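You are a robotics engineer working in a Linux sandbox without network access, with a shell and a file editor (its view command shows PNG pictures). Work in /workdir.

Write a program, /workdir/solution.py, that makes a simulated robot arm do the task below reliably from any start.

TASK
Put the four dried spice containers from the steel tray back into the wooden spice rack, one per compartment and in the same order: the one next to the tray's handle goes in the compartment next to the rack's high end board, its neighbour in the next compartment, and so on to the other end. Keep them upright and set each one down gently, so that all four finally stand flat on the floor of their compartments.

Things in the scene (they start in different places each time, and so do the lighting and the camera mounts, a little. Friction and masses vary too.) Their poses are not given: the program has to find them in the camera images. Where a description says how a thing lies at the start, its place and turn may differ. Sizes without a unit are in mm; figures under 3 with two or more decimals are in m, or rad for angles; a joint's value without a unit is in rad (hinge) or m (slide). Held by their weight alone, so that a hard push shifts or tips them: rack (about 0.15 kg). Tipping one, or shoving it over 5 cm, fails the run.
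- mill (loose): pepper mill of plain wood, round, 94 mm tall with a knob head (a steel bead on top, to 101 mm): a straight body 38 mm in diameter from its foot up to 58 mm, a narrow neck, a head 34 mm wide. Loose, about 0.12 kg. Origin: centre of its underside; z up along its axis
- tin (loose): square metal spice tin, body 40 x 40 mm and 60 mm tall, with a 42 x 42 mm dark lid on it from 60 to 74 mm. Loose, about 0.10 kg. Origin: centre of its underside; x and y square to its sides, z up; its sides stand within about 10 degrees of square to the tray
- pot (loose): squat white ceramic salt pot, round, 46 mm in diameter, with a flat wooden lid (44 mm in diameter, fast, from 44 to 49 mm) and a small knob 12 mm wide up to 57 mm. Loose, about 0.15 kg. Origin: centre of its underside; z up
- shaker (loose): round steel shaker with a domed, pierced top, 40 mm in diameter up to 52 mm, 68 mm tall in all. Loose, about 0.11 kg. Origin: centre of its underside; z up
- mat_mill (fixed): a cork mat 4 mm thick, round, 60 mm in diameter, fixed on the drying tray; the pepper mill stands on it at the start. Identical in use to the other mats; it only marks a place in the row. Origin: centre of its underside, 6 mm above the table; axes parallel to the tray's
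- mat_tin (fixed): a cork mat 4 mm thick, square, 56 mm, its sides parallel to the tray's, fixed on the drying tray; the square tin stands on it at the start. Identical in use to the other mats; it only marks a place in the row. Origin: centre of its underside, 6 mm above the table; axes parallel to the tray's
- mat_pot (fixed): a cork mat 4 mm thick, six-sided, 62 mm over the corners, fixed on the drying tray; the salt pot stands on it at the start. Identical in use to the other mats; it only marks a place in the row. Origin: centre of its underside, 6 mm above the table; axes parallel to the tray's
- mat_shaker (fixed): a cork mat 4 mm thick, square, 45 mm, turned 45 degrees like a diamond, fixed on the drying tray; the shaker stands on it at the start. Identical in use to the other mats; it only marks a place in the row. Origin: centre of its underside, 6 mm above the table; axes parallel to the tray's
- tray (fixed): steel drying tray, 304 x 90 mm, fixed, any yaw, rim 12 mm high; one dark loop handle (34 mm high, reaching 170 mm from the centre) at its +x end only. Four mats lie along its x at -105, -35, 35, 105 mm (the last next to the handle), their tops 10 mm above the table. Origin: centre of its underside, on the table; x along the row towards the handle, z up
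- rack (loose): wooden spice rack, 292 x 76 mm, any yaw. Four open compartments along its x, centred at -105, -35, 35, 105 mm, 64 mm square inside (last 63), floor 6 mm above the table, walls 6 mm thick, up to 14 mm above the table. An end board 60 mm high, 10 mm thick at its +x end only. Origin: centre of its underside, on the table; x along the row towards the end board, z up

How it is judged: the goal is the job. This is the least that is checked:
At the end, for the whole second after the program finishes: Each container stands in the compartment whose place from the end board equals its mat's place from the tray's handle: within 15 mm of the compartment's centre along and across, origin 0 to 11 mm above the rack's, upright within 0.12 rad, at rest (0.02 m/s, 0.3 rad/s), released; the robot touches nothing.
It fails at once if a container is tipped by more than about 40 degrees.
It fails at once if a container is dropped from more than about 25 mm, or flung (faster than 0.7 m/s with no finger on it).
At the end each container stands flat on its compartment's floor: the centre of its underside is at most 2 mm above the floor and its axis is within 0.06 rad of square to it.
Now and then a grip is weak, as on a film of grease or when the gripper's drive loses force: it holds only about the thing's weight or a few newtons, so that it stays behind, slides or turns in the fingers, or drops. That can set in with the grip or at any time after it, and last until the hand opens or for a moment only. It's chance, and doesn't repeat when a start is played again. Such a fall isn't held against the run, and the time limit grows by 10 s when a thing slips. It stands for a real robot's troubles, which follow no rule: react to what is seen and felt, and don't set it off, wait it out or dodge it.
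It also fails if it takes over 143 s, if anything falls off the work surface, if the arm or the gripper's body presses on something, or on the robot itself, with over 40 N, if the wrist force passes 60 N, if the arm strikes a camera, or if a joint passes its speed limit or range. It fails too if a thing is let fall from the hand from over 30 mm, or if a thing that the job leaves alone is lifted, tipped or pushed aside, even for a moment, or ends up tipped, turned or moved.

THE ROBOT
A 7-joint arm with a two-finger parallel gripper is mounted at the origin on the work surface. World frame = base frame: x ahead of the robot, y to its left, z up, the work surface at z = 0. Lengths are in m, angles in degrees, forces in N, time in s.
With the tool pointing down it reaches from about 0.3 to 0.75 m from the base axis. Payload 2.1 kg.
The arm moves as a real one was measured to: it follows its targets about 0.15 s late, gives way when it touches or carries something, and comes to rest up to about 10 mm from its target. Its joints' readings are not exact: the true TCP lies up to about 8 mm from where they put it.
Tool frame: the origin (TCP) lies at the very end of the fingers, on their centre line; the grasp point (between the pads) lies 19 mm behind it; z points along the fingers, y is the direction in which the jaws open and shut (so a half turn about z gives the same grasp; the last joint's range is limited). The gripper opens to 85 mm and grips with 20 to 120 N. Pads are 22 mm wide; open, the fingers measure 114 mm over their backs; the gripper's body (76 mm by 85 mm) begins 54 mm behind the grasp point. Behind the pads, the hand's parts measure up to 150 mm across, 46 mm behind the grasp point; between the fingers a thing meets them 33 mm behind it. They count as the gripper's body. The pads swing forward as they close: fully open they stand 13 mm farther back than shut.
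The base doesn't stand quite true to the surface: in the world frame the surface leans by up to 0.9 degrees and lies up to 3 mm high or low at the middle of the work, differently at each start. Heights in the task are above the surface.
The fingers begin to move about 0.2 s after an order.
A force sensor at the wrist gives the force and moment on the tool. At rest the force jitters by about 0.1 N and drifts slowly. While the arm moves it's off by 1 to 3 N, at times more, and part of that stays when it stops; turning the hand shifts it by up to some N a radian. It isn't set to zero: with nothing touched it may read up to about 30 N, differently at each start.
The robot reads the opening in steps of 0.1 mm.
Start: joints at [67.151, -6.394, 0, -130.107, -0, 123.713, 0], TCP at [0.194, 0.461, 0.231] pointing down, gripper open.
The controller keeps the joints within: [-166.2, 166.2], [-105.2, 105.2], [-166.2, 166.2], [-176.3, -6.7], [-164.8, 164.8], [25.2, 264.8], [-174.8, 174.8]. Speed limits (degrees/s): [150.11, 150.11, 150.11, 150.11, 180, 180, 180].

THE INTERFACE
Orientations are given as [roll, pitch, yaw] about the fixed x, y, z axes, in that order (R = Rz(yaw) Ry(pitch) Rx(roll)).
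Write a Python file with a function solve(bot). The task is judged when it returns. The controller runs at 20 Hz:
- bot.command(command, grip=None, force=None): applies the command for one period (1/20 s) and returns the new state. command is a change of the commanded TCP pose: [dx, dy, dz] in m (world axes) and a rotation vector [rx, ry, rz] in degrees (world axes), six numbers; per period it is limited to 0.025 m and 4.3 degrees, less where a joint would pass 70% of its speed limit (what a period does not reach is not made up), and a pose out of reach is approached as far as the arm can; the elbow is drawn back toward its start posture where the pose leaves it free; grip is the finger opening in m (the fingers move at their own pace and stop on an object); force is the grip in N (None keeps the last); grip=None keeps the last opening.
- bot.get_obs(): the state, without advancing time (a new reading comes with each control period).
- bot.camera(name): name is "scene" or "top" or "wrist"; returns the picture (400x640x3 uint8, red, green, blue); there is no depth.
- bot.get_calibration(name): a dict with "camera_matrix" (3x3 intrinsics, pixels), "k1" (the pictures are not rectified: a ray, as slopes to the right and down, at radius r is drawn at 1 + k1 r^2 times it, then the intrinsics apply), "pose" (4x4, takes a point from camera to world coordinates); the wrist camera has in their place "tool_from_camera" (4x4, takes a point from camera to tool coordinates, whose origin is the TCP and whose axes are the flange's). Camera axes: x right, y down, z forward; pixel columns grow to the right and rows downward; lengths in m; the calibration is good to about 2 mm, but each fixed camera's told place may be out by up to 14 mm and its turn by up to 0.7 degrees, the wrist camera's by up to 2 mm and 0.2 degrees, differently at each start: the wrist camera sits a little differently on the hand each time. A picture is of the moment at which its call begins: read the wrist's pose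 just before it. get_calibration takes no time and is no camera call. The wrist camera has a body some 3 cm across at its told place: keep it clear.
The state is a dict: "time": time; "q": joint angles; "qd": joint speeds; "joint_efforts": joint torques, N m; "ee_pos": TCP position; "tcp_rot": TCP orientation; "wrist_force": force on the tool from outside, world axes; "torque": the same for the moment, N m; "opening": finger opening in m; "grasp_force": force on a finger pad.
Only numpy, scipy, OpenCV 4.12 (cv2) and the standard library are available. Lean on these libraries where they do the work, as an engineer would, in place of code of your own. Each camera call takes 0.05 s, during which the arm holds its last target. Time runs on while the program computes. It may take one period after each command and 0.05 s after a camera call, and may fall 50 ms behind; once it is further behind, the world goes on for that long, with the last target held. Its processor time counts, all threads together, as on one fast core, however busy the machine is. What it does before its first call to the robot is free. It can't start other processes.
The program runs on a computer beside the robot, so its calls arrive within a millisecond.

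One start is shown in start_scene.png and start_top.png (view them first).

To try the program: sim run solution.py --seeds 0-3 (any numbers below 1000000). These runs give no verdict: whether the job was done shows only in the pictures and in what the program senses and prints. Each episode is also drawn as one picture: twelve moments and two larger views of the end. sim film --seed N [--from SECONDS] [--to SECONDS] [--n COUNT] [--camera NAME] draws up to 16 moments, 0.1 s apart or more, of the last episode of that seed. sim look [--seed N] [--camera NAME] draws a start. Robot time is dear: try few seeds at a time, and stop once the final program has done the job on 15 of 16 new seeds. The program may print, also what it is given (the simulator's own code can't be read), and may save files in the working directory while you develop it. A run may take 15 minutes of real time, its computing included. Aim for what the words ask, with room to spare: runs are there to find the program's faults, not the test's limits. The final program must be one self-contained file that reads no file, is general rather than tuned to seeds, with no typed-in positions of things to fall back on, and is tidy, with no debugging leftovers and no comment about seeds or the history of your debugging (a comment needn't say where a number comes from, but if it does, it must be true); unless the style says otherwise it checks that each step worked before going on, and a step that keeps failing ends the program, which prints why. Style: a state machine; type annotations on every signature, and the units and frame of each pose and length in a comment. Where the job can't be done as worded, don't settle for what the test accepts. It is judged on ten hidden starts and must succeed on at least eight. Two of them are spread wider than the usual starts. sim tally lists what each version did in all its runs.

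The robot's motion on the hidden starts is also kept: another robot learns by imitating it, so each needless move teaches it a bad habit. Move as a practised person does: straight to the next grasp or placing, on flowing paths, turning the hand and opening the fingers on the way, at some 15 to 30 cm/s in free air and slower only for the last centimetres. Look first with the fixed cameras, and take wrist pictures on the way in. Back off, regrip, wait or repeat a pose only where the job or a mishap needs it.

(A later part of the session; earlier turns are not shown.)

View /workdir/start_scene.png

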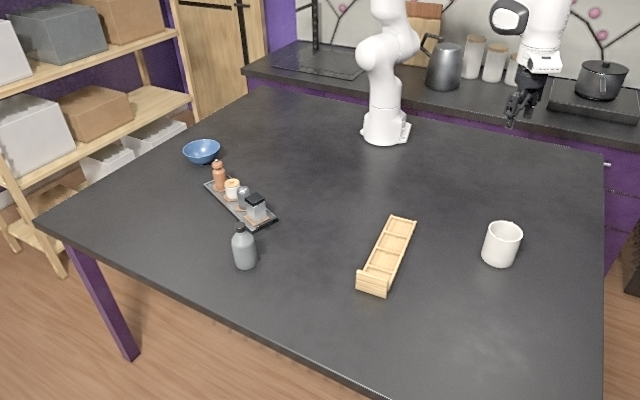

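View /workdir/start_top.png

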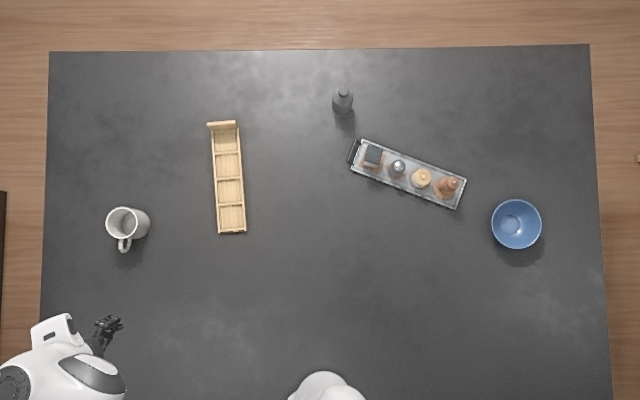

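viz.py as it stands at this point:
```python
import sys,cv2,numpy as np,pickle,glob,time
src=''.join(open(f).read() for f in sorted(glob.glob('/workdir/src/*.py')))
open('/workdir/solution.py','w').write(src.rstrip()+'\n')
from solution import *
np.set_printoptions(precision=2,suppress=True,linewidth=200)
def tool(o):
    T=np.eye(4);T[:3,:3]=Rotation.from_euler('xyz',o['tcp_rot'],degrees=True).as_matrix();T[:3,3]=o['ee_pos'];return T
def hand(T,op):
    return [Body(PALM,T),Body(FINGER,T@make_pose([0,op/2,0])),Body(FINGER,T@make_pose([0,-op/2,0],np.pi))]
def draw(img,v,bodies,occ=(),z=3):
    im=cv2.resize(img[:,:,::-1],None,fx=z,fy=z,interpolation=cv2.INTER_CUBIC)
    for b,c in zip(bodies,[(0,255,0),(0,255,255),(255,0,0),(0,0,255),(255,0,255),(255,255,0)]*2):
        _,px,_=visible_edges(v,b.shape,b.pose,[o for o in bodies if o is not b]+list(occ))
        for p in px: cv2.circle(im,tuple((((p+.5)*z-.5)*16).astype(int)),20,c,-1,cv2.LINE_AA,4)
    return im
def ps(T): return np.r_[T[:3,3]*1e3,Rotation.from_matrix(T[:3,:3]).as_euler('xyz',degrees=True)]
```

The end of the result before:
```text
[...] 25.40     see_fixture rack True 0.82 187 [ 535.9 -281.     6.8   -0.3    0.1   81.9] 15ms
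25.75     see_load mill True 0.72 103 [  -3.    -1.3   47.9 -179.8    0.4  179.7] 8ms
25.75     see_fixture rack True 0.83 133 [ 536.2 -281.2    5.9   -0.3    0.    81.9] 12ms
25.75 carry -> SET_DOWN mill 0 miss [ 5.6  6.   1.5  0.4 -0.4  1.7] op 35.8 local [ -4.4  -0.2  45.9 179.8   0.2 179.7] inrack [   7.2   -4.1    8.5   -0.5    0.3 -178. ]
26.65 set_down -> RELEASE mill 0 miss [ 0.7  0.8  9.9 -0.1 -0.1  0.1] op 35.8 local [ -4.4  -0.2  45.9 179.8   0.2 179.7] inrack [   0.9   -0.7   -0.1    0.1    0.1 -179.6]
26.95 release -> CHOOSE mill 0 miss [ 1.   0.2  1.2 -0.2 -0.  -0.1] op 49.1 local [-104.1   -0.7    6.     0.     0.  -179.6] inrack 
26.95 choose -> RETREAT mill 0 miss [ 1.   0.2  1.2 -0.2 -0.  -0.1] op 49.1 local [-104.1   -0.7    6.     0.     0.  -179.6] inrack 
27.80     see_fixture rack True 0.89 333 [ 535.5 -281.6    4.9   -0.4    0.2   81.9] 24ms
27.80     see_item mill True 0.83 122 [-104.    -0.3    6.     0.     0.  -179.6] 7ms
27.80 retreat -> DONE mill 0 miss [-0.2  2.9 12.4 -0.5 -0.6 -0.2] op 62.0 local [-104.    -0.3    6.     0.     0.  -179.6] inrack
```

View /workdir/pics/film_4_0.png

```bash
cd /workdir; cat > tr.py <<'E'
from viz import *
np.set_printoptions(precision=1)
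L=pickle.load(open(glob.glob('/workdir/runs/%s*'%sys.argv[1])[0],'rb'));a,b=float(sys.argv[2]),float(sys.argv[3]);U=np.array([1e3]*3+[57.3]*3)
for o,t,off,g in L['obs']:
    if a<=o['time']<=b:
        s=stance_from(tool(o),t[5]);print('%.2f'%o['time'],(t*U)[[0,1,2,5]],'err',(s-t)*U,'off',off*U,'F',o['wrist_force'],'%.1f %.1f'%(o['opening']*1e3,o['grasp_force']))
E
python3 tr.py 000 8.9 13.7; python3 tr.py 000 25.3 27
```

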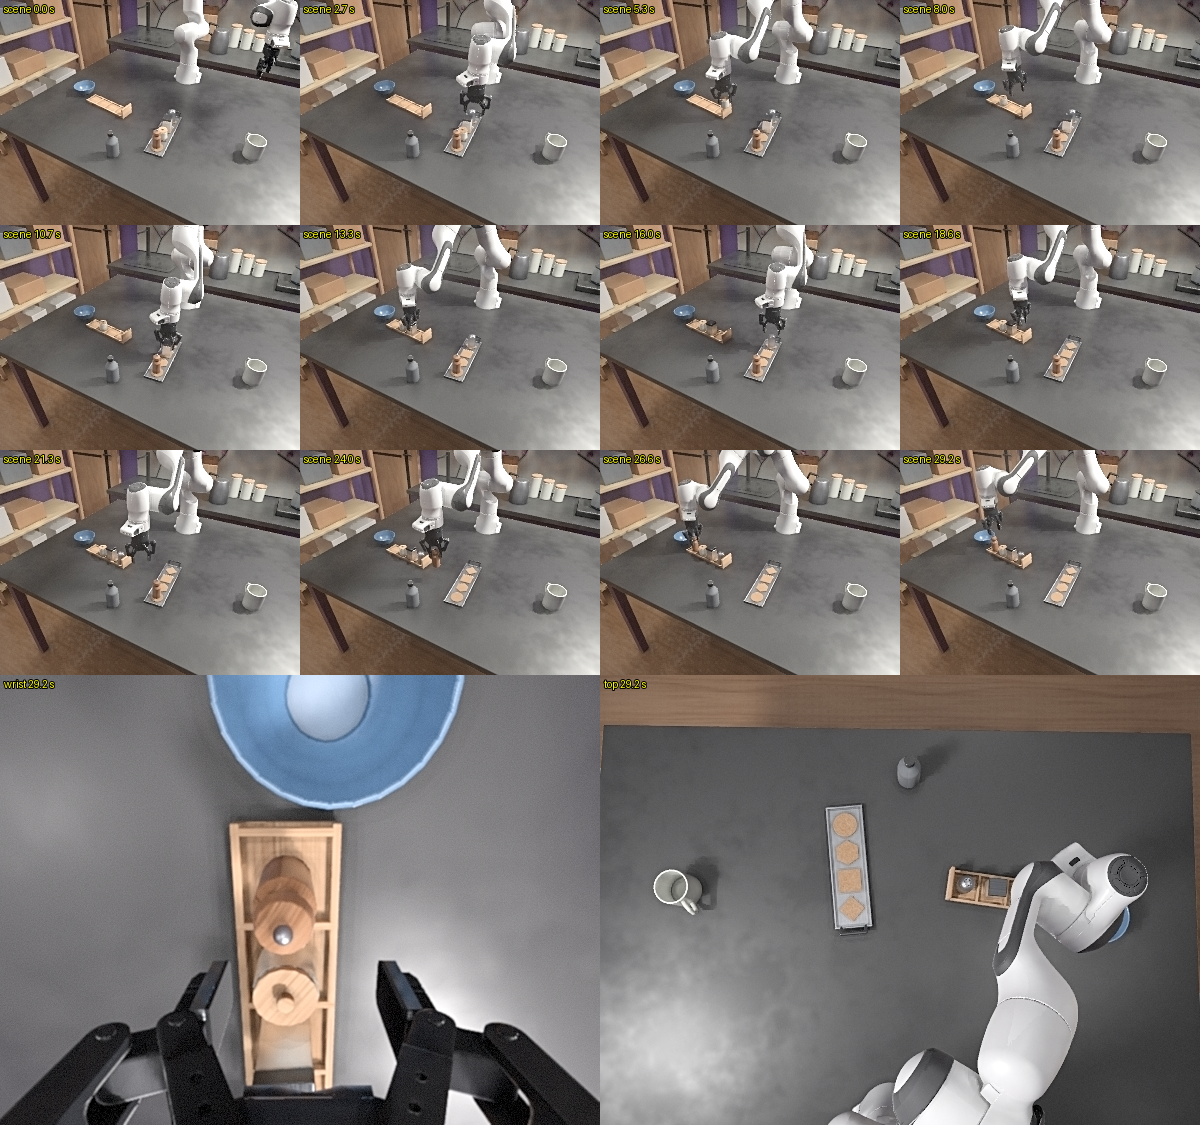

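```text
8.95 [559.7  78.1 110.8  11.4] err [-10.6 -38.1   3.5  -0.3   0.4   7. ] off [-0.2  7.3 -1.7  1.6  0.6  3.3] F [  3.6   6.9 -13. ] 66.0 0.0
9.00 [560.7  87.5 110.5   9.6] err [-11.4 -34.8   4.5  -0.4   0.2   7. ] off [-1.5  7.8 -1.1  1.5  0.7  3.2] F [  4.9   6.3 -11.4] 66.0 0.0
9.05 [561.6  94.9 110.2   8.1] err [-11.3 -31.3   5.6  -0.5   0.    6.1] off [-3.   8.1 -0.3  1.4  0.7  3.3] F [  4.    5.3 -11.6] 66.0 0.0
9.10 [562.3 100.6 109.9   7. ] err [-10.3 -26.2   6.3  -0.5  -0.2   4.9] off [-4.3  8.   0.6  1.3  0.6  3.3] F [  4.3   6.2 -11.9] 66.0 0.0
9.15 [562.7 104.5 109.5   6.2] err [ -8.7 -20.5   6.6  -0.5  -0.4   3.6] off [-5.4  8.   1.6  1.3  0.6  3.3] F [  5.7   7.  -11.4] 66.0 0.0
9.20 [563.  106.8 108.7   5.8] err [ -6.7 -15.    6.7  -0.5  -0.5   2.2] off [-6.2  8.   2.5  1.2  0.5  3.2] F [  5.4   6.4 -12.2] 66.0 0.0
9.30 [563.2 108.3 104.9   5.5] err [-2.6 -7.2  6.7 -0.4 -0.5  0. ] off [-6.5  8.3  3.1  1.1  0.4  2.9] F [  5.4   6.8 -12.5] 66.0 0.0
9.35 [562.9 108.7 102.    6.6] err [-0.7 -6.5  7.2 -0.4 -0.4 -1.8] off [-6.6  8.3  3.4  1.   0.3  2.6] F [  5.9   6.7 -12.1] 66.0 0.0
9.40 [562.5 109.2  98.    7.7] err [ 0.6 -7.1  8.5 -0.4 -0.3 -3.3] off [-6.4  8.   3.5  1.   0.2  2.3] F [  5.2   5.8 -11.4] 66.0 0.0
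9.45 [562.3 109.5  92.9   8.5] err [ 1.  -8.  10.4 -0.5 -0.  -4.2] off [-6.2  7.1  3.5  0.9  0.2  1.9] F [  5.9   5.6 -11.5] 66.0 0.0
9.50 [562.1 109.8  86.9   9. ] err [ 0.4 -8.5 12.8 -0.5  0.3 -4.7] off [-6.   6.   3.5  0.8  0.2  1.4] F [  5.4   5.7 -11.8] 66.0 0.0
9.55 [562.  109.9  80.3   9.4] err [-0.4 -8.7 15.4 -0.6  0.6 -4.6] off [-6.   4.7  3.5  0.8  0.3  0.9] F [  5.6   5.8 -12.2] 66.0 0.0
9.65 [561.9 110.   67.4   9.6] err [-0.8 -8.2 18.8 -0.5  0.8 -3.5] off [-6.3  3.2  3.7  0.7  0.5  0.4] F [  6.1   5.1 -12.1] 66.0 0.0
9.70 [561.9 110.1  62.    9.3] err [-0.8 -7.6 18.9 -0.5  0.9 -2.7] off [-6.6  1.9  3.8  0.6  0.7 -0. ] F [  5.6   5.9 -12. ] 66.0 0.0
9.75 [561.8 110.1  57.6   9. ] err [-0.4 -6.7 17.5 -0.4  0.8 -1.9] off [-6.7  0.8  4.   0.5  0.8 -0.4] F [  5.5   5.4 -11.5] 66.0 0.0
9.80 [561.8 110.2  54.3   8.8] err [-0.1 -5.6 14.2 -0.4  0.7 -1.3] off [-6.8 -0.1  4.3  0.5  1.  -0.6] F [  5.4   6.  -11.8] 66.0 0.0
9.85 [561.8 110.2  51.9   8.6] err [ 0.1 -4.4  9.7 -0.3  0.7 -0.8] off [-6.7 -0.7  4.2  0.4  1.1 -0.8] F [  5.2   5.9 -12.1] 66.0 0.0
9.90 [561.8 110.2  50.4   8.5] err [ 0.3 -3.2  4.7 -0.2  0.6 -0.5] off [-6.7 -1.1  3.6  0.4  1.1 -0.9] F [  4.8   6.4 -13.2] 66.0 0.0
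9.95 [561.8 110.2  49.7   8.5] err [ 0.6 -2.2  0.2 -0.2  0.5 -0.3] off [-6.6 -1.4  2.6  0.4  1.2 -0.9] F [  5.1   6.3 -13.5] 66.0 0.0
10.00 [561.8 110.2  49.4   8.4] err [ 1.  -1.5 -3.2 -0.1  0.4 -0.2] off [-6.5 -1.5  1.3  0.4  1.3 -1. ] F [  5.3   6.5 -13.7] 66.0 0.0
10.05 [561.7 110.2  49.3   8.4] err [ 1.5 -0.9 -4.9 -0.1  0.2 -0.1] off [-6.3 -1.6 -0.1  0.4  1.3 -1. ] F [  5.2   6.4 -13.5] 66.0 0.0
10.10 [561.7 110.2  49.3   8.4] err [ 2.  -0.5 -4.9 -0.1  0.1 -0. ] off [-6.  -1.6 -1.3  0.4  1.3 -1. ] F [  5.2   5.9 -12.2] 66.0 0.0
10.15 [561.7 110.2  49.3   8.4] err [ 3.  -0.1 -4.3 -0.1 -0.   0. ] off [-5.6 -1.6 -2.2  0.3  1.3 -1. ] F [  5.5   6.4 -12.5] 66.0 0.0
10.20 [561.7 110.2  49.3   8.4] err [ 3.7  0.1 -3.7 -0.1 -0.1  0.1] off [-5.  -1.5 -2.8  0.3  1.3 -1. ] F [  5.4   6.2 -12.4] 66.0 0.0
10.25 [561.7 110.2  49.3   8.4] err [ 4.1  0.1 -3.  -0.1 -0.2  0.1] off [-4.3 -1.5 -3.2  0.3  1.3 -1. ] F [  5.1   6.  -12.2] 66.0 0.0
10.30 [561.7 110.2  49.3   8.4] err [ 4.5  0.2 -2.3 -0.1 -0.3  0.1] off [-3.6 -1.4 -3.5  0.3  1.2 -0.9] F [  5.5   5.7 -12.3] 60.1 0.0
10.35 [561.7 110.2  49.3   8.4] err [ 4.9  0.3 -1.5 -0.1 -0.4  0.1] off [-2.9 -1.4 -3.7  0.3  1.2 -0.9] F [  5.3   5.6 -12.5] 52.9 0.0
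10.40 [561.7 110.2  49.3   8.4] err [ 5.1  0.4 -0.9 -0.1 -0.4  0.1] off [-2.9 -1.4 -3.7  0.3  1.2 -0.9] F [  5.2   6.  -12.2] 45.4 0.0
10.45 [561.7 110.2  49.3   8.4] err [ 5.4  0.5 -0.4 -0.1 -0.5  0.1] off [-2.9 -1.4 -3.7  0.3  1.2 -0.9] F [  5.2   6.1 -13. ] 41.5 40.5
10.50 [561.7 110.2  49.5   8.4] err [ 5.5  0.6 -0.3 -0.1 -0.5  0.1] off [-1.7 -1.3 -3.7  0.3  1.1 -0.9] F [  5.5   6.  -12.7] 41.5 40.5
10.55 [561.7 110.2  50.6   8.4] err [ 5.3  0.7 -1.5 -0.1 -0.5  0.2] off [-0.8 -1.2 -3.7  0.3  1.  -0.9] F [  5.5   6.  -12.9] 41.5 40.5
10.60 [561.7 110.2  53.5   8.4] err [ 5.   0.8 -4.6 -0.1 -0.4  0.1] off [ 0.1 -1.  -3.7  0.2  0.9 -0.8] F [  5.6   5.9 -13. ] 41.5 40.5
10.65 [561.7 109.6  58.5   8.5] err [ 4.9  1.3 -9.6 -0.1 -0.4  0. ] off [ 0.8 -0.9 -4.   0.2  0.8 -0.8] F [  5.2   5.8 -13.3] 41.5 40.5
10.70 [561.6 108.1  65.6   8.9] err [  5.    2.9 -16.2  -0.1  -0.5  -0.3] off [ 1.5 -0.8 -4.6  0.2  0.8 -0.8] F [  5.6   5.8 -13.6] 41.5 40.5
10.75 [561.5 105.1  74.5   9.5] err [  5.8   6.1 -23.3  -0.1  -0.6  -0.8] off [ 2.2 -0.6 -5.6  0.2  0.7 -0.8] F [  5.1   5.3 -13.9] 41.5 40.5
10.80 [561.2 100.4  84.2  10.5] err [  7.3  10.8 -29.4  -0.1  -0.9  -1.7] off [ 3.1 -0.1 -7.1  0.2  0.6 -0.8] F [  4.7   5.4 -14.5] 41.5 40.5
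10.90 [560.3  85.  100.7  13.7] err [ 10.3  23.4 -31.4  -0.3  -1.3  -4. ] off [ 4.8  1.  -8.9  0.2  0.3 -0.9] F [  6.3   5.9 -14. ] 41.5 40.5
10.95 [559.7  74.5 106.   15.9] err [ 11.4  30.5 -27.1  -0.5  -1.4  -5.7] off [  6.5   2.3 -10.1   0.1   0.1  -0.9] F [  6.6   7.1 -13.8] 41.5 40.6
11.00 [559.   62.4 109.1  18.5] err [ 11.7  36.2 -19.8  -0.7  -1.3  -6.9] off [  8.2   3.9 -10.6  -0.   -0.1  -1.2] F [  5.7   8.6 -14. ] 41.5 40.6
11.05 [558.3  49.3 110.4  21.3] err [ 11.4  38.7 -10.1  -0.9  -1.1  -8. ] off [  9.8   5.7 -10.5  -0.1  -0.3  -1.5] F [  7.5   9.2 -12.4] 41.5 40.6
11.10 [557.5  35.5 110.7  24.2] err [10.4 37.8 -0.3 -1.2 -0.8 -8.9] off [11.2  6.9 -9.3 -0.3 -0.5 -1.8] F [  6.   7. -12.] 41.5 40.6
11.15 [556.7  21.5 110.7  27.1] err [ 8.3 34.3  7.1 -1.3 -0.4 -9.5] off [12.3  7.1 -7.1 -0.5 -0.5 -2.1] F [  4.8   7.4 -11.3] 41.5 40.6
11.25 [555.1  -6.4 110.7  33. ] err [  1.8  26.   11.7  -1.2   0.3 -10.2] off [12.4  4.3 -3.9 -0.7 -0.5 -2.4] F [  5.5   4.6 -10.9] 41.5 40.5
11.30 [554.3 -20.3 110.7  35.9] err [ -1.8  25.9   9.7  -0.9   0.6 -11.1] off [11.8  0.9 -1.5 -0.9 -0.4 -2.6] F [  3.9   3.7 -11.5] 41.5 40.5
11.35 [553.5 -34.3 110.7  38.8] err [ -5.2  28.3   6.4  -0.6   1.1 -11.5] off [10.6 -2.  -0.  -1.  -0.2 -2.9] F [  4.4   5.8 -12.9] 41.5 40.5
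11.40 [552.7 -48.2 110.7  41.8] err [ -8.4  31.7   3.3  -0.2   1.4 -11.3] off [ 8.9 -3.8  0.5 -1.  -0.  -3.3] F [  4.7   6.  -14.4] 41.5 40.5
11.45 [551.9 -62.2 110.7  44.7] err [-10.4  35.3   1.2   0.1   1.6 -10.7] off [ 6.7 -4.6  0.4 -1.   0.3 -3.7] F [  4.3   6.3 -15.3] 41.5 40.5
11.50 [551.1 -76.1 110.7  47.6] err [-11.   38.5   0.1   0.4   1.6 -10.2] off [ 4.4 -4.7  0.1 -0.9  0.5 -3.9] F [  5.2   7.  -15.6] 41.5 40.5
11.60 [ 549.5 -104.   110.7   53.5] err [-10.4  42.8   0.1   0.8   1.2  -9.4] off [ 1.9 -4.3 -0.1 -0.7  0.8 -4. ] F [  4.    6.1 -13.3] 41.5 40.5
11.65 [ 548.7 -118.   110.7   56.5] err [ -9.4  45.6   0.9   0.8   0.9 -10. ] off [-0.1 -4.  -0.2 -0.5  1.  -3.9] F [  4.8   6.6 -12.1] 41.5 40.5
11.70 [ 547.9 -131.9  110.7   59.4] err [ -8.1  48.3   1.7   0.7   0.7 -10.2] off [-1.8 -3.3  0.  -0.4  1.1 -4. ] F [  3.7   7.7 -12.5] 41.5 40.5
11.75 [ 547.1 -145.9  110.7   62.3] err [-6.5 49.   2.6  0.5  0.5 -9.9] off [-3.2 -1.9  0.4 -0.3  1.1 -4.2] F [  4.7   7.3 -12.6] 41.5 40.5
11.80 [ 546.3 -159.8  110.6   65.3] err [-4.8 47.5  3.5  0.3  0.3 -9.5] off [-4.2 -0.4  1.  -0.2  1.2 -4.4] F [  3.7   8.  -12.3] 41.5 40.5
11.85 [ 545.5 -173.7  110.3   68.2] err [-3.3 44.7  4.2  0.1  0.1 -9.2] off [-5.   0.6  1.7 -0.2  1.2 -4.5] F [  3.5   6.6 -11.8] 41.5 40.5
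11.95 [ 544.  -199.7  107.9   73.7] err [-1.  37.4  5.7 -0.3 -0.  -8.6] off [-5.5  0.1  2.4 -0.2  1.2 -4.5] F [  5.5   4.4 -13.1] 41.5 40.5
12.00 [ 543.2 -210.6  105.9   76. ] err [-0.1 35.2  6.3 -0.4 -0.1 -8.7] off [-5.9 -1.   2.9 -0.3  1.1 -4.4] F [  4.    5.4 -13.5] 41.5 40.5
12.05 [ 542.4 -219.8  103.    78. ] err [ 0.8 32.9  7.4 -0.4 -0.  -7.9] off [-6.1 -1.7  3.3 -0.4  1.1 -4.5] F [  3.7   7.9 -13.8] 41.5 40.5
12.10 [ 541.8 -227.1   98.9   79.5] err [ 1.4 28.9  9.3 -0.5  0.  -6.5] off [-6.2 -1.9  3.6 -0.5  1.1 -4.6] F [  3.7   7.3 -13.3] 41.5 40.5
12.15 [ 541.4 -232.4   93.7   80.7] err [ 1.7 23.5 11.6 -0.4  0.1 -4.9] off [-6.1 -1.9  3.8 -0.5  1.1 -4.5] F [  4.5   6.5 -12.7] 41.5 40.5
12.20 [ 541.1 -235.9   87.5   81.5] err [ 1.3 17.7 14.2 -0.3  0.1 -3.3] off [-6.  -2.   4.  -0.6  1.1 -4.4] F [  3.5   5.5 -11.4] 41.5 40.5
12.30 [ 540.9 -238.8   73.7   82.1] err [-0.7  7.8 17.9  0.3  0.  -0.5] off [-6.2 -2.6  4.1 -0.6  1.2 -4. ] F [  2.7   6.1 -13.3] 41.5 40.5
12.35 [ 540.9 -239.1   67.4   82.1] err [-1.8  5.6 18.6  0.7 -0.1  0.5] off [-6.5 -3.1  3.9 -0.5  1.2 -3.7] F [  3.4   6.6 -12.8] 41.5 40.5
12.40 [ 541.  -239.3   61.9   82.1] err [-2.9  5.4 18.   1.2 -0.2  1.3] off [-7.  -3.3  3.9 -0.3  1.1 -3.3] F [  2.2   6.9 -13. ] 41.5 40.5
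12.45 [ 541.  -239.4   57.3   82.1] err [-3.5  6.6 15.5  1.6 -0.3  1.8] off [-7.6 -2.9  3.9 -0.   1.1 -3. ] F [  1.9   7.2 -12. ] 41.5 40.5
12.50 [ 541.1 -239.5   53.7   82.1] err [-3.3  8.1 11.9  1.7 -0.4  2. ] off [-8.2 -1.9  3.7  0.3  1.  -2.6] F [  2.8   8.3 -13.4] 41.5 40.5
12.55 [ 541.1 -239.6   51.1   82.1] err [-2.5  9.3  7.7  1.7 -0.5  2.1] off [-8.7 -0.5  3.2  0.6  0.9 -2.3] F [  3.    8.5 -13. ] 41.5 40.5
12.65 [ 541.1 -239.6   48.5   82. ] err [-0.5  9.1  0.   1.3 -0.4  2. ] off [-8.9  1.4  1.7  0.8  0.8 -1.9] F [  3.2   7.8 -13.8] 41.5 40.5
12.70 [ 541.1 -239.6   47.5   82. ] err [ 0.3  8.  -1.6  1.2 -0.4  1.9] off [-8.8  2.9  1.7  1.   0.8 -1.6] F [  2.9   7.2 -13.9] 41.5 40.5
12.75 [ 541.2 -239.6   46.5   82.1] err [ 1.1  6.6 -1.7  0.9 -0.3  1.7] off [-8.6  4.1  1.7  1.2  0.7 -1.3] F [  2.8   7.5 -13.2] 41.5 40.5
12.80 [ 541.2 -239.6   45.5   82.1] err [ 1.7  4.9 -0.7  0.7 -0.3  1.5] off [-8.3  4.9  1.7  1.3  0.7 -1.1] F [  2.9   7.8 -13.3] 41.5 40.5
12.85 [ 541.2 -239.7   44.5   82.1] err [ 2.1  3.1  0.6  0.5 -0.2  1.3] off [-7.9  5.3  1.7  1.3  0.6 -0.9] F [  3.    7.4 -12.7] 41.5 40.5
12.90 [ 541.2 -239.7   43.5   82.1] err [ 2.3  1.5  1.9  0.3 -0.2  1.1] off [-7.5  5.5  1.7  1.4  0.6 -0.7] F [  3.    7.3 -13. ] 41.5 40.5
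12.95 [ 541.2 -239.7   42.5   82.1] err [ 2.3  0.2  3.   0.2 -0.2  1. ] off [-7.1  5.4  1.7  1.4  0.6 -0.6] F [  3.    7.  -12.6] 41.5 40.5
13.00 [ 541.2 -239.7   41.5   82.1] err [ 2.2 -0.6  3.7  0.1 -0.2  0.8] off [-6.8  5.2  1.7  1.4  0.6 -0.5] F [  3.1   6.9 -12.7] 41.5 40.5
13.05 [ 541.2 -239.7   40.5   82.1] err [ 2.1 -0.9  4.   0.1 -0.2  0.8] off [-6.4  4.9  1.7  1.4  0.5 -0.4] F [  3.2   7.1 -12.7] 41.5 40.5
13.10 [ 541.2 -239.7   39.5   82.1] err [ 2.  -0.8  4.   0.1 -0.2  0.8] off [-6.2  4.7  1.7  1.4  0.5 -0.3] F [  3.4   7.8 -12.8] 41.5 40.5
13.15 [ 541.2 -239.7   38.5   82.1] err [ 1.8 -0.7  3.8  0.1 -0.2  0.8] off [-5.9  4.5  1.7  1.4  0.5 -0.2] F [ 1.3  9.2 -2.8] 41.5 41.2
13.20 [ 541.2 -239.7   37.5   82.1] err [ 2.4 -0.9  4.9 -0.  -0.2  0.8] off [-5.6  4.4  1.7  1.4  0.4 -0.1] F [ 2.9  7.6 -9.6] 41.5 40.7
13.25 [ 541.2 -239.7   41.4   82.1] err [ 2.5 -0.9  0.9 -0.1 -0.2  0.7] off [-5.6  4.4  1.7  1.4  0.4 -0.1] F [ 2.3  8.1 -7.4] 41.5 40.8
13.30 [ 541.2 -239.7   41.4   82.1] err [ 2.7 -0.9  0.8 -0.1 -0.2  0.6] off [-5.6  4.4  1.7  1.4  0.4 -0.1] F [ 2.4  7.7 -7.8] 41.5 40.8
13.35 [ 541.2 -239.7   41.4   82.1] err [ 2.8 -1.   0.9 -0.2 -0.2  0.6] off [-5.6  4.4  1.7  1.4  0.4 -0.1] F [ 2.5  7.5 -9. ] 41.5 40.8
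13.40 [ 541.2 -239.7   41.4   82.1] err [ 2.9 -0.9  0.9 -0.2 -0.2  0.5] off [-5.6  4.4  1.7  1.4  0.4 -0.1] F [ 2.5  7.6 -9.4] 41.5 40.7
13.45 [ 541.2 -239.7   41.4   82.1] err [ 2.7 -0.9  0.8 -0.1 -0.2  0.5] off [-5.6  4.4  1.7  1.4  0.4 -0.1] F [  2.9   7.7 -11.7] 47.3 0.0
13.50 [ 541.2 -239.7   41.6   82.1] err [ 2.4 -0.7  0.3 -0.1 -0.2  0.5] off [-5.   4.2  2.1  1.4  0.4  0.1] F [  2.9   7.5 -12.2] 54.7 0.0
13.55 [ 541.2 -239.7   42.7   82.1] err [ 2.1 -0.5 -1.1 -0.1 -0.2  0.5] off [-4.5  4.1  2.2  1.4  0.4  0.2] F [  3.    7.6 -12.1] 62.0 0.0
13.60 [ 541.2 -239.7   45.6   82.1] err [ 1.8 -0.3 -4.1 -0.  -0.2  0.4] off [-4.2  4.   2.2  1.4  0.3  0.2] F [  3.1   7.4 -12.3] 65.8 0.0
13.65 [ 541.2 -239.7   50.6   82.1] err [ 1.7 -0.3 -9.2 -0.  -0.2  0.3] off [-4.   4.   2.   1.4  0.3  0.3] F [  3.    7.4 -12.5] 66.0 0.0
13.70 [ 541.2 -239.7   57.7   82.1] err [  1.8  -0.3 -16.3  -0.   -0.2   0.3] off [-3.8  4.   1.4  1.4  0.3  0.3] F [  3.2   7.3 -12.4] 66.0 0.0
25.30 [ 522.5 -376.8  111.3   81.4] err [ 0.1 22.4 25.4 -0.1 -0.4 -2.5] off [-9.8  0.2  4.2  0.8  1.1 -3.6] F [  2.6   6.  -11.7] 35.8 40.0
25.35 [ 521.7 -379.3  103.5   81.8] err [-1.5 17.6 24.8  0.3 -0.5 -1.5] off [-10.9   0.5   5.2   0.8   1.   -3.4] F [  1.1   6.1 -11.9] 35.8 40.0
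25.40 [ 521.3 -380.5   95.9   81.9] err [-2.4 12.9 22.7  0.5 -0.6 -0.5] off [-11.9   0.7   5.7   0.9   0.9  -3.3] F [  2.    6.9 -12.5] 35.8 40.0
25.50 [ 521.2 -380.8   82.5   82. ] err [-1.6  6.7 15.2  0.8 -0.6  0.9] off [-12.7   1.    4.8   1.    0.8  -3. ] F [  3.4   6.2 -14.6] 35.8 40.0
25.55 [ 521.2 -380.8   77.    82. ] err [-0.2  5.9 11.8  0.9 -0.6  1.3] off [-13.    1.3   3.2   1.2   0.7  -2.7] F [  3.4   6.4 -14.7] 35.8 40.0
25.60 [ 521.3 -380.8   72.4   81.9] err [ 1.8  5.9  8.8  0.8 -0.6  1.5] off [-12.9   1.9   1.6   1.3   0.6  -2.4] F [  3.8   6.3 -14.4] 35.8 40.0
25.65 [ 521.4 -380.7   68.9   81.9] err [ 3.6  6.4  5.8  0.7 -0.5  1.7] off [-12.3   2.7   0.    1.5   0.5  -2.1] F [  3.3   7.6 -14.4] 35.8 40.0
25.70 [ 521.4 -380.7   66.5   81.9] err [ 4.9  6.5  3.3  0.6 -0.5  1.7] off [-11.4   3.7  -1.5   1.6   0.5  -1.8] F [  2.8   7.6 -14.1] 35.8 40.0
25.75 [ 521.4 -380.7   65.    81.9] err [ 5.6  6.   1.5  0.4 -0.4  1.7] off [-10.4   4.7  -2.8   1.6   0.4  -1.6] F [  2.9   7.8 -13.6] 35.8 40.0
25.85 [ 521.6 -380.8   64.    81.9] err [ 5.8  3.7  0.7  0.2 -0.2  1.6] off [-9.2  5.6 -2.8  1.7  0.4 -1.3] F [  3.2   7.4 -13.6] 35.8 40.0
25.90 [ 521.7 -380.8   63.    81.9] err [ 5.4  2.3  2.   0.1 -0.1  1.4] off [-8.2  6.  -2.8  1.7  0.3 -1. ] F [  3.4   7.4 -13.4] 35.8 40.0
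25.95 [ 521.7 -380.8   62.    81.9] err [ 5.   0.9  3.1  0.  -0.1  1.3] off [-7.3  6.2 -2.8  1.7  0.3 -0.8] F [  3.4   7.5 -13.1] 35.8 40.0
26.00 [ 521.8 -380.9   61.    81.9] err [ 4.3 -0.1  4.2 -0.  -0.1  1.1] off [-6.6  6.1 -2.8  1.6  0.3 -0.7] F [  2.9   7.4 -13. ] 35.8 40.0
26.05 [ 521.8 -380.9   60.    81.9] err [ 3.6 -0.9  5.2 -0.  -0.1  1. ] off [-6.1  5.8 -2.8  1.6  0.3 -0.5] F [  2.9   7.2 -13.1] 35.8 40.0
26.10 [ 521.8 -380.9   59.    81.9] err [ 3.  -1.4  5.9 -0.  -0.1  0.9] off [-5.6  5.5 -2.8  1.6  0.3 -0.4] F [  3.2   7.1 -12.7] 35.8 40.0
26.15 [ 521.8 -380.9   58.    81.9] err [ 2.3 -1.5  6.4  0.  -0.2  0.9] off [-5.3  5.2 -2.8  1.6  0.2 -0.3] F [  3.4   7.  -13.2] 35.8 40.0
26.20 [ 521.8 -380.9   57.    81.9] err [ 1.8 -1.1  6.5  0.  -0.2  0.8] off [-5.1  4.9 -2.8  1.6  0.2 -0.1] F [  3.    7.1 -13.5] 35.8 40.0
26.25 [ 521.8 -380.9   56.    81.9] err [ 1.3 -0.7  6.6  0.  -0.2  0.8] off [-4.9  4.8 -2.8  1.6  0.2 -0. ] F [  3.1   7.2 -13.1] 35.8 40.0
26.30 [ 521.8 -380.9   55.    81.9] err [ 0.8 -0.2  6.6  0.  -0.2  0.7] off [-4.8  4.8 -2.8  1.6  0.2  0.1] F [  3.2   7.6 -13.5] 35.8 40.0
26.35 [ 521.8 -380.9   54.    81.9] err [ 0.4  0.3  6.5  0.  -0.2  0.7] off [-4.8  4.8 -2.8  1.7  0.1  0.2] F [  3.2   7.2 -13.3] 35.8 40.0
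26.40 [ 521.8 -380.9   53.    81.9] err [ 0.2  0.6  6.5  0.  -0.2  0.6] off [-4.8  4.9 -2.8  1.7  0.1  0.3] F [  3.4   7.  -13.1] 35.8 40.0
26.45 [ 521.9 -380.9   52.    81.9] err [ 0.1  0.9  6.6 -0.  -0.2  0.5] off [-4.8  5.1 -2.8  1.7  0.1  0.3] F [  3.2   7.3 -13.3] 35.8 40.0
26.50 [ 521.9 -380.9   51.    81.9] err [ 0.3  0.9  6.9 -0.1 -0.1  0.4] off [-4.8  5.3 -2.8  1.7  0.1  0.4] F [ 2.6  8.1 -9.3] 35.8 40.4
26.55 [ 521.9 -380.9   50.    81.9] err [ 0.6  0.9  7.9 -0.1 -0.1  0.3] off [-4.8  5.4 -2.8  1.6  0.   0.4] F [  2.9   7.7 -10.9] 35.8 40.3
26.60 [ 521.9 -380.9   49.    81.9] err [ 0.7  0.9  8.9 -0.1 -0.1  0.2] off [-4.6  5.6 -2.8  1.6  0.   0.4] F [  2.6   7.8 -10. ] 35.8 40.3
26.65 [ 521.9 -380.9   48.    81.9] err [ 0.7  0.8  9.9 -0.1 -0.1  0.1] off [-4.5  5.7 -2.8  1.6  0.   0.5] F [ 2.7  8.  -9.1] 35.8 40.4
26.70 [ 521.9 -380.9   56.9   81.9] err [ 0.7  0.8  1.  -0.2 -0.1  0. ] off [-4.5  5.7 -2.8  1.6  0.   0.5] F [ 2.6  8.2 -8.3] 35.8 40.5
26.75 [ 521.9 -380.9   56.9   81.9] err [ 0.8  0.7  0.9 -0.2 -0.1 -0. ] off [-4.5  5.7 -2.8  1.6  0.   0.5] F [ 2.4  8.1 -8.4] 35.8 40.5
26.80 [ 521.9 -380.9   56.9   81.9] err [ 0.9  0.5  1.2 -0.2 -0.1 -0.1] off [-4.5  5.7 -2.8  1.6  0.   0.5] F [  3.    7.2 -12.4] 35.8 40.1
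26.85 [ 521.9 -380.9   56.9   81.9] err [ 0.9  0.3  1.2 -0.2 -0.1 -0.1] off [-4.5  5.7 -2.8  1.6  0.   0.5] F [  2.8   7.6 -12. ] 35.8 40.2
26.90 [ 521.9 -380.9   56.9   81.9] err [ 0.9  0.3  1.2 -0.2 -0.1 -0.1] off [-4.5  5.7 -2.8  1.6  0.   0.5] F [  3.    7.3 -12.2] 41.8 0.0
26.95 [ 521.9 -380.9   56.9   81.9] err [ 1.   0.2  1.2 -0.2 -0.  -0.1] off [-4.5  5.7 -2.8  1.6  0.   0.5] F [  3.    7.3 -12.1] 49.1 0.0
27.00 [ 521.9 -380.9   57.    81.9] err [ 1.   0.1  1.1 -0.3 -0.  -0.1] off [-4.3  5.7 -2.2  1.5  0.   0.4] F [  3.    7.4 -12. ] 56.4 0.0
```

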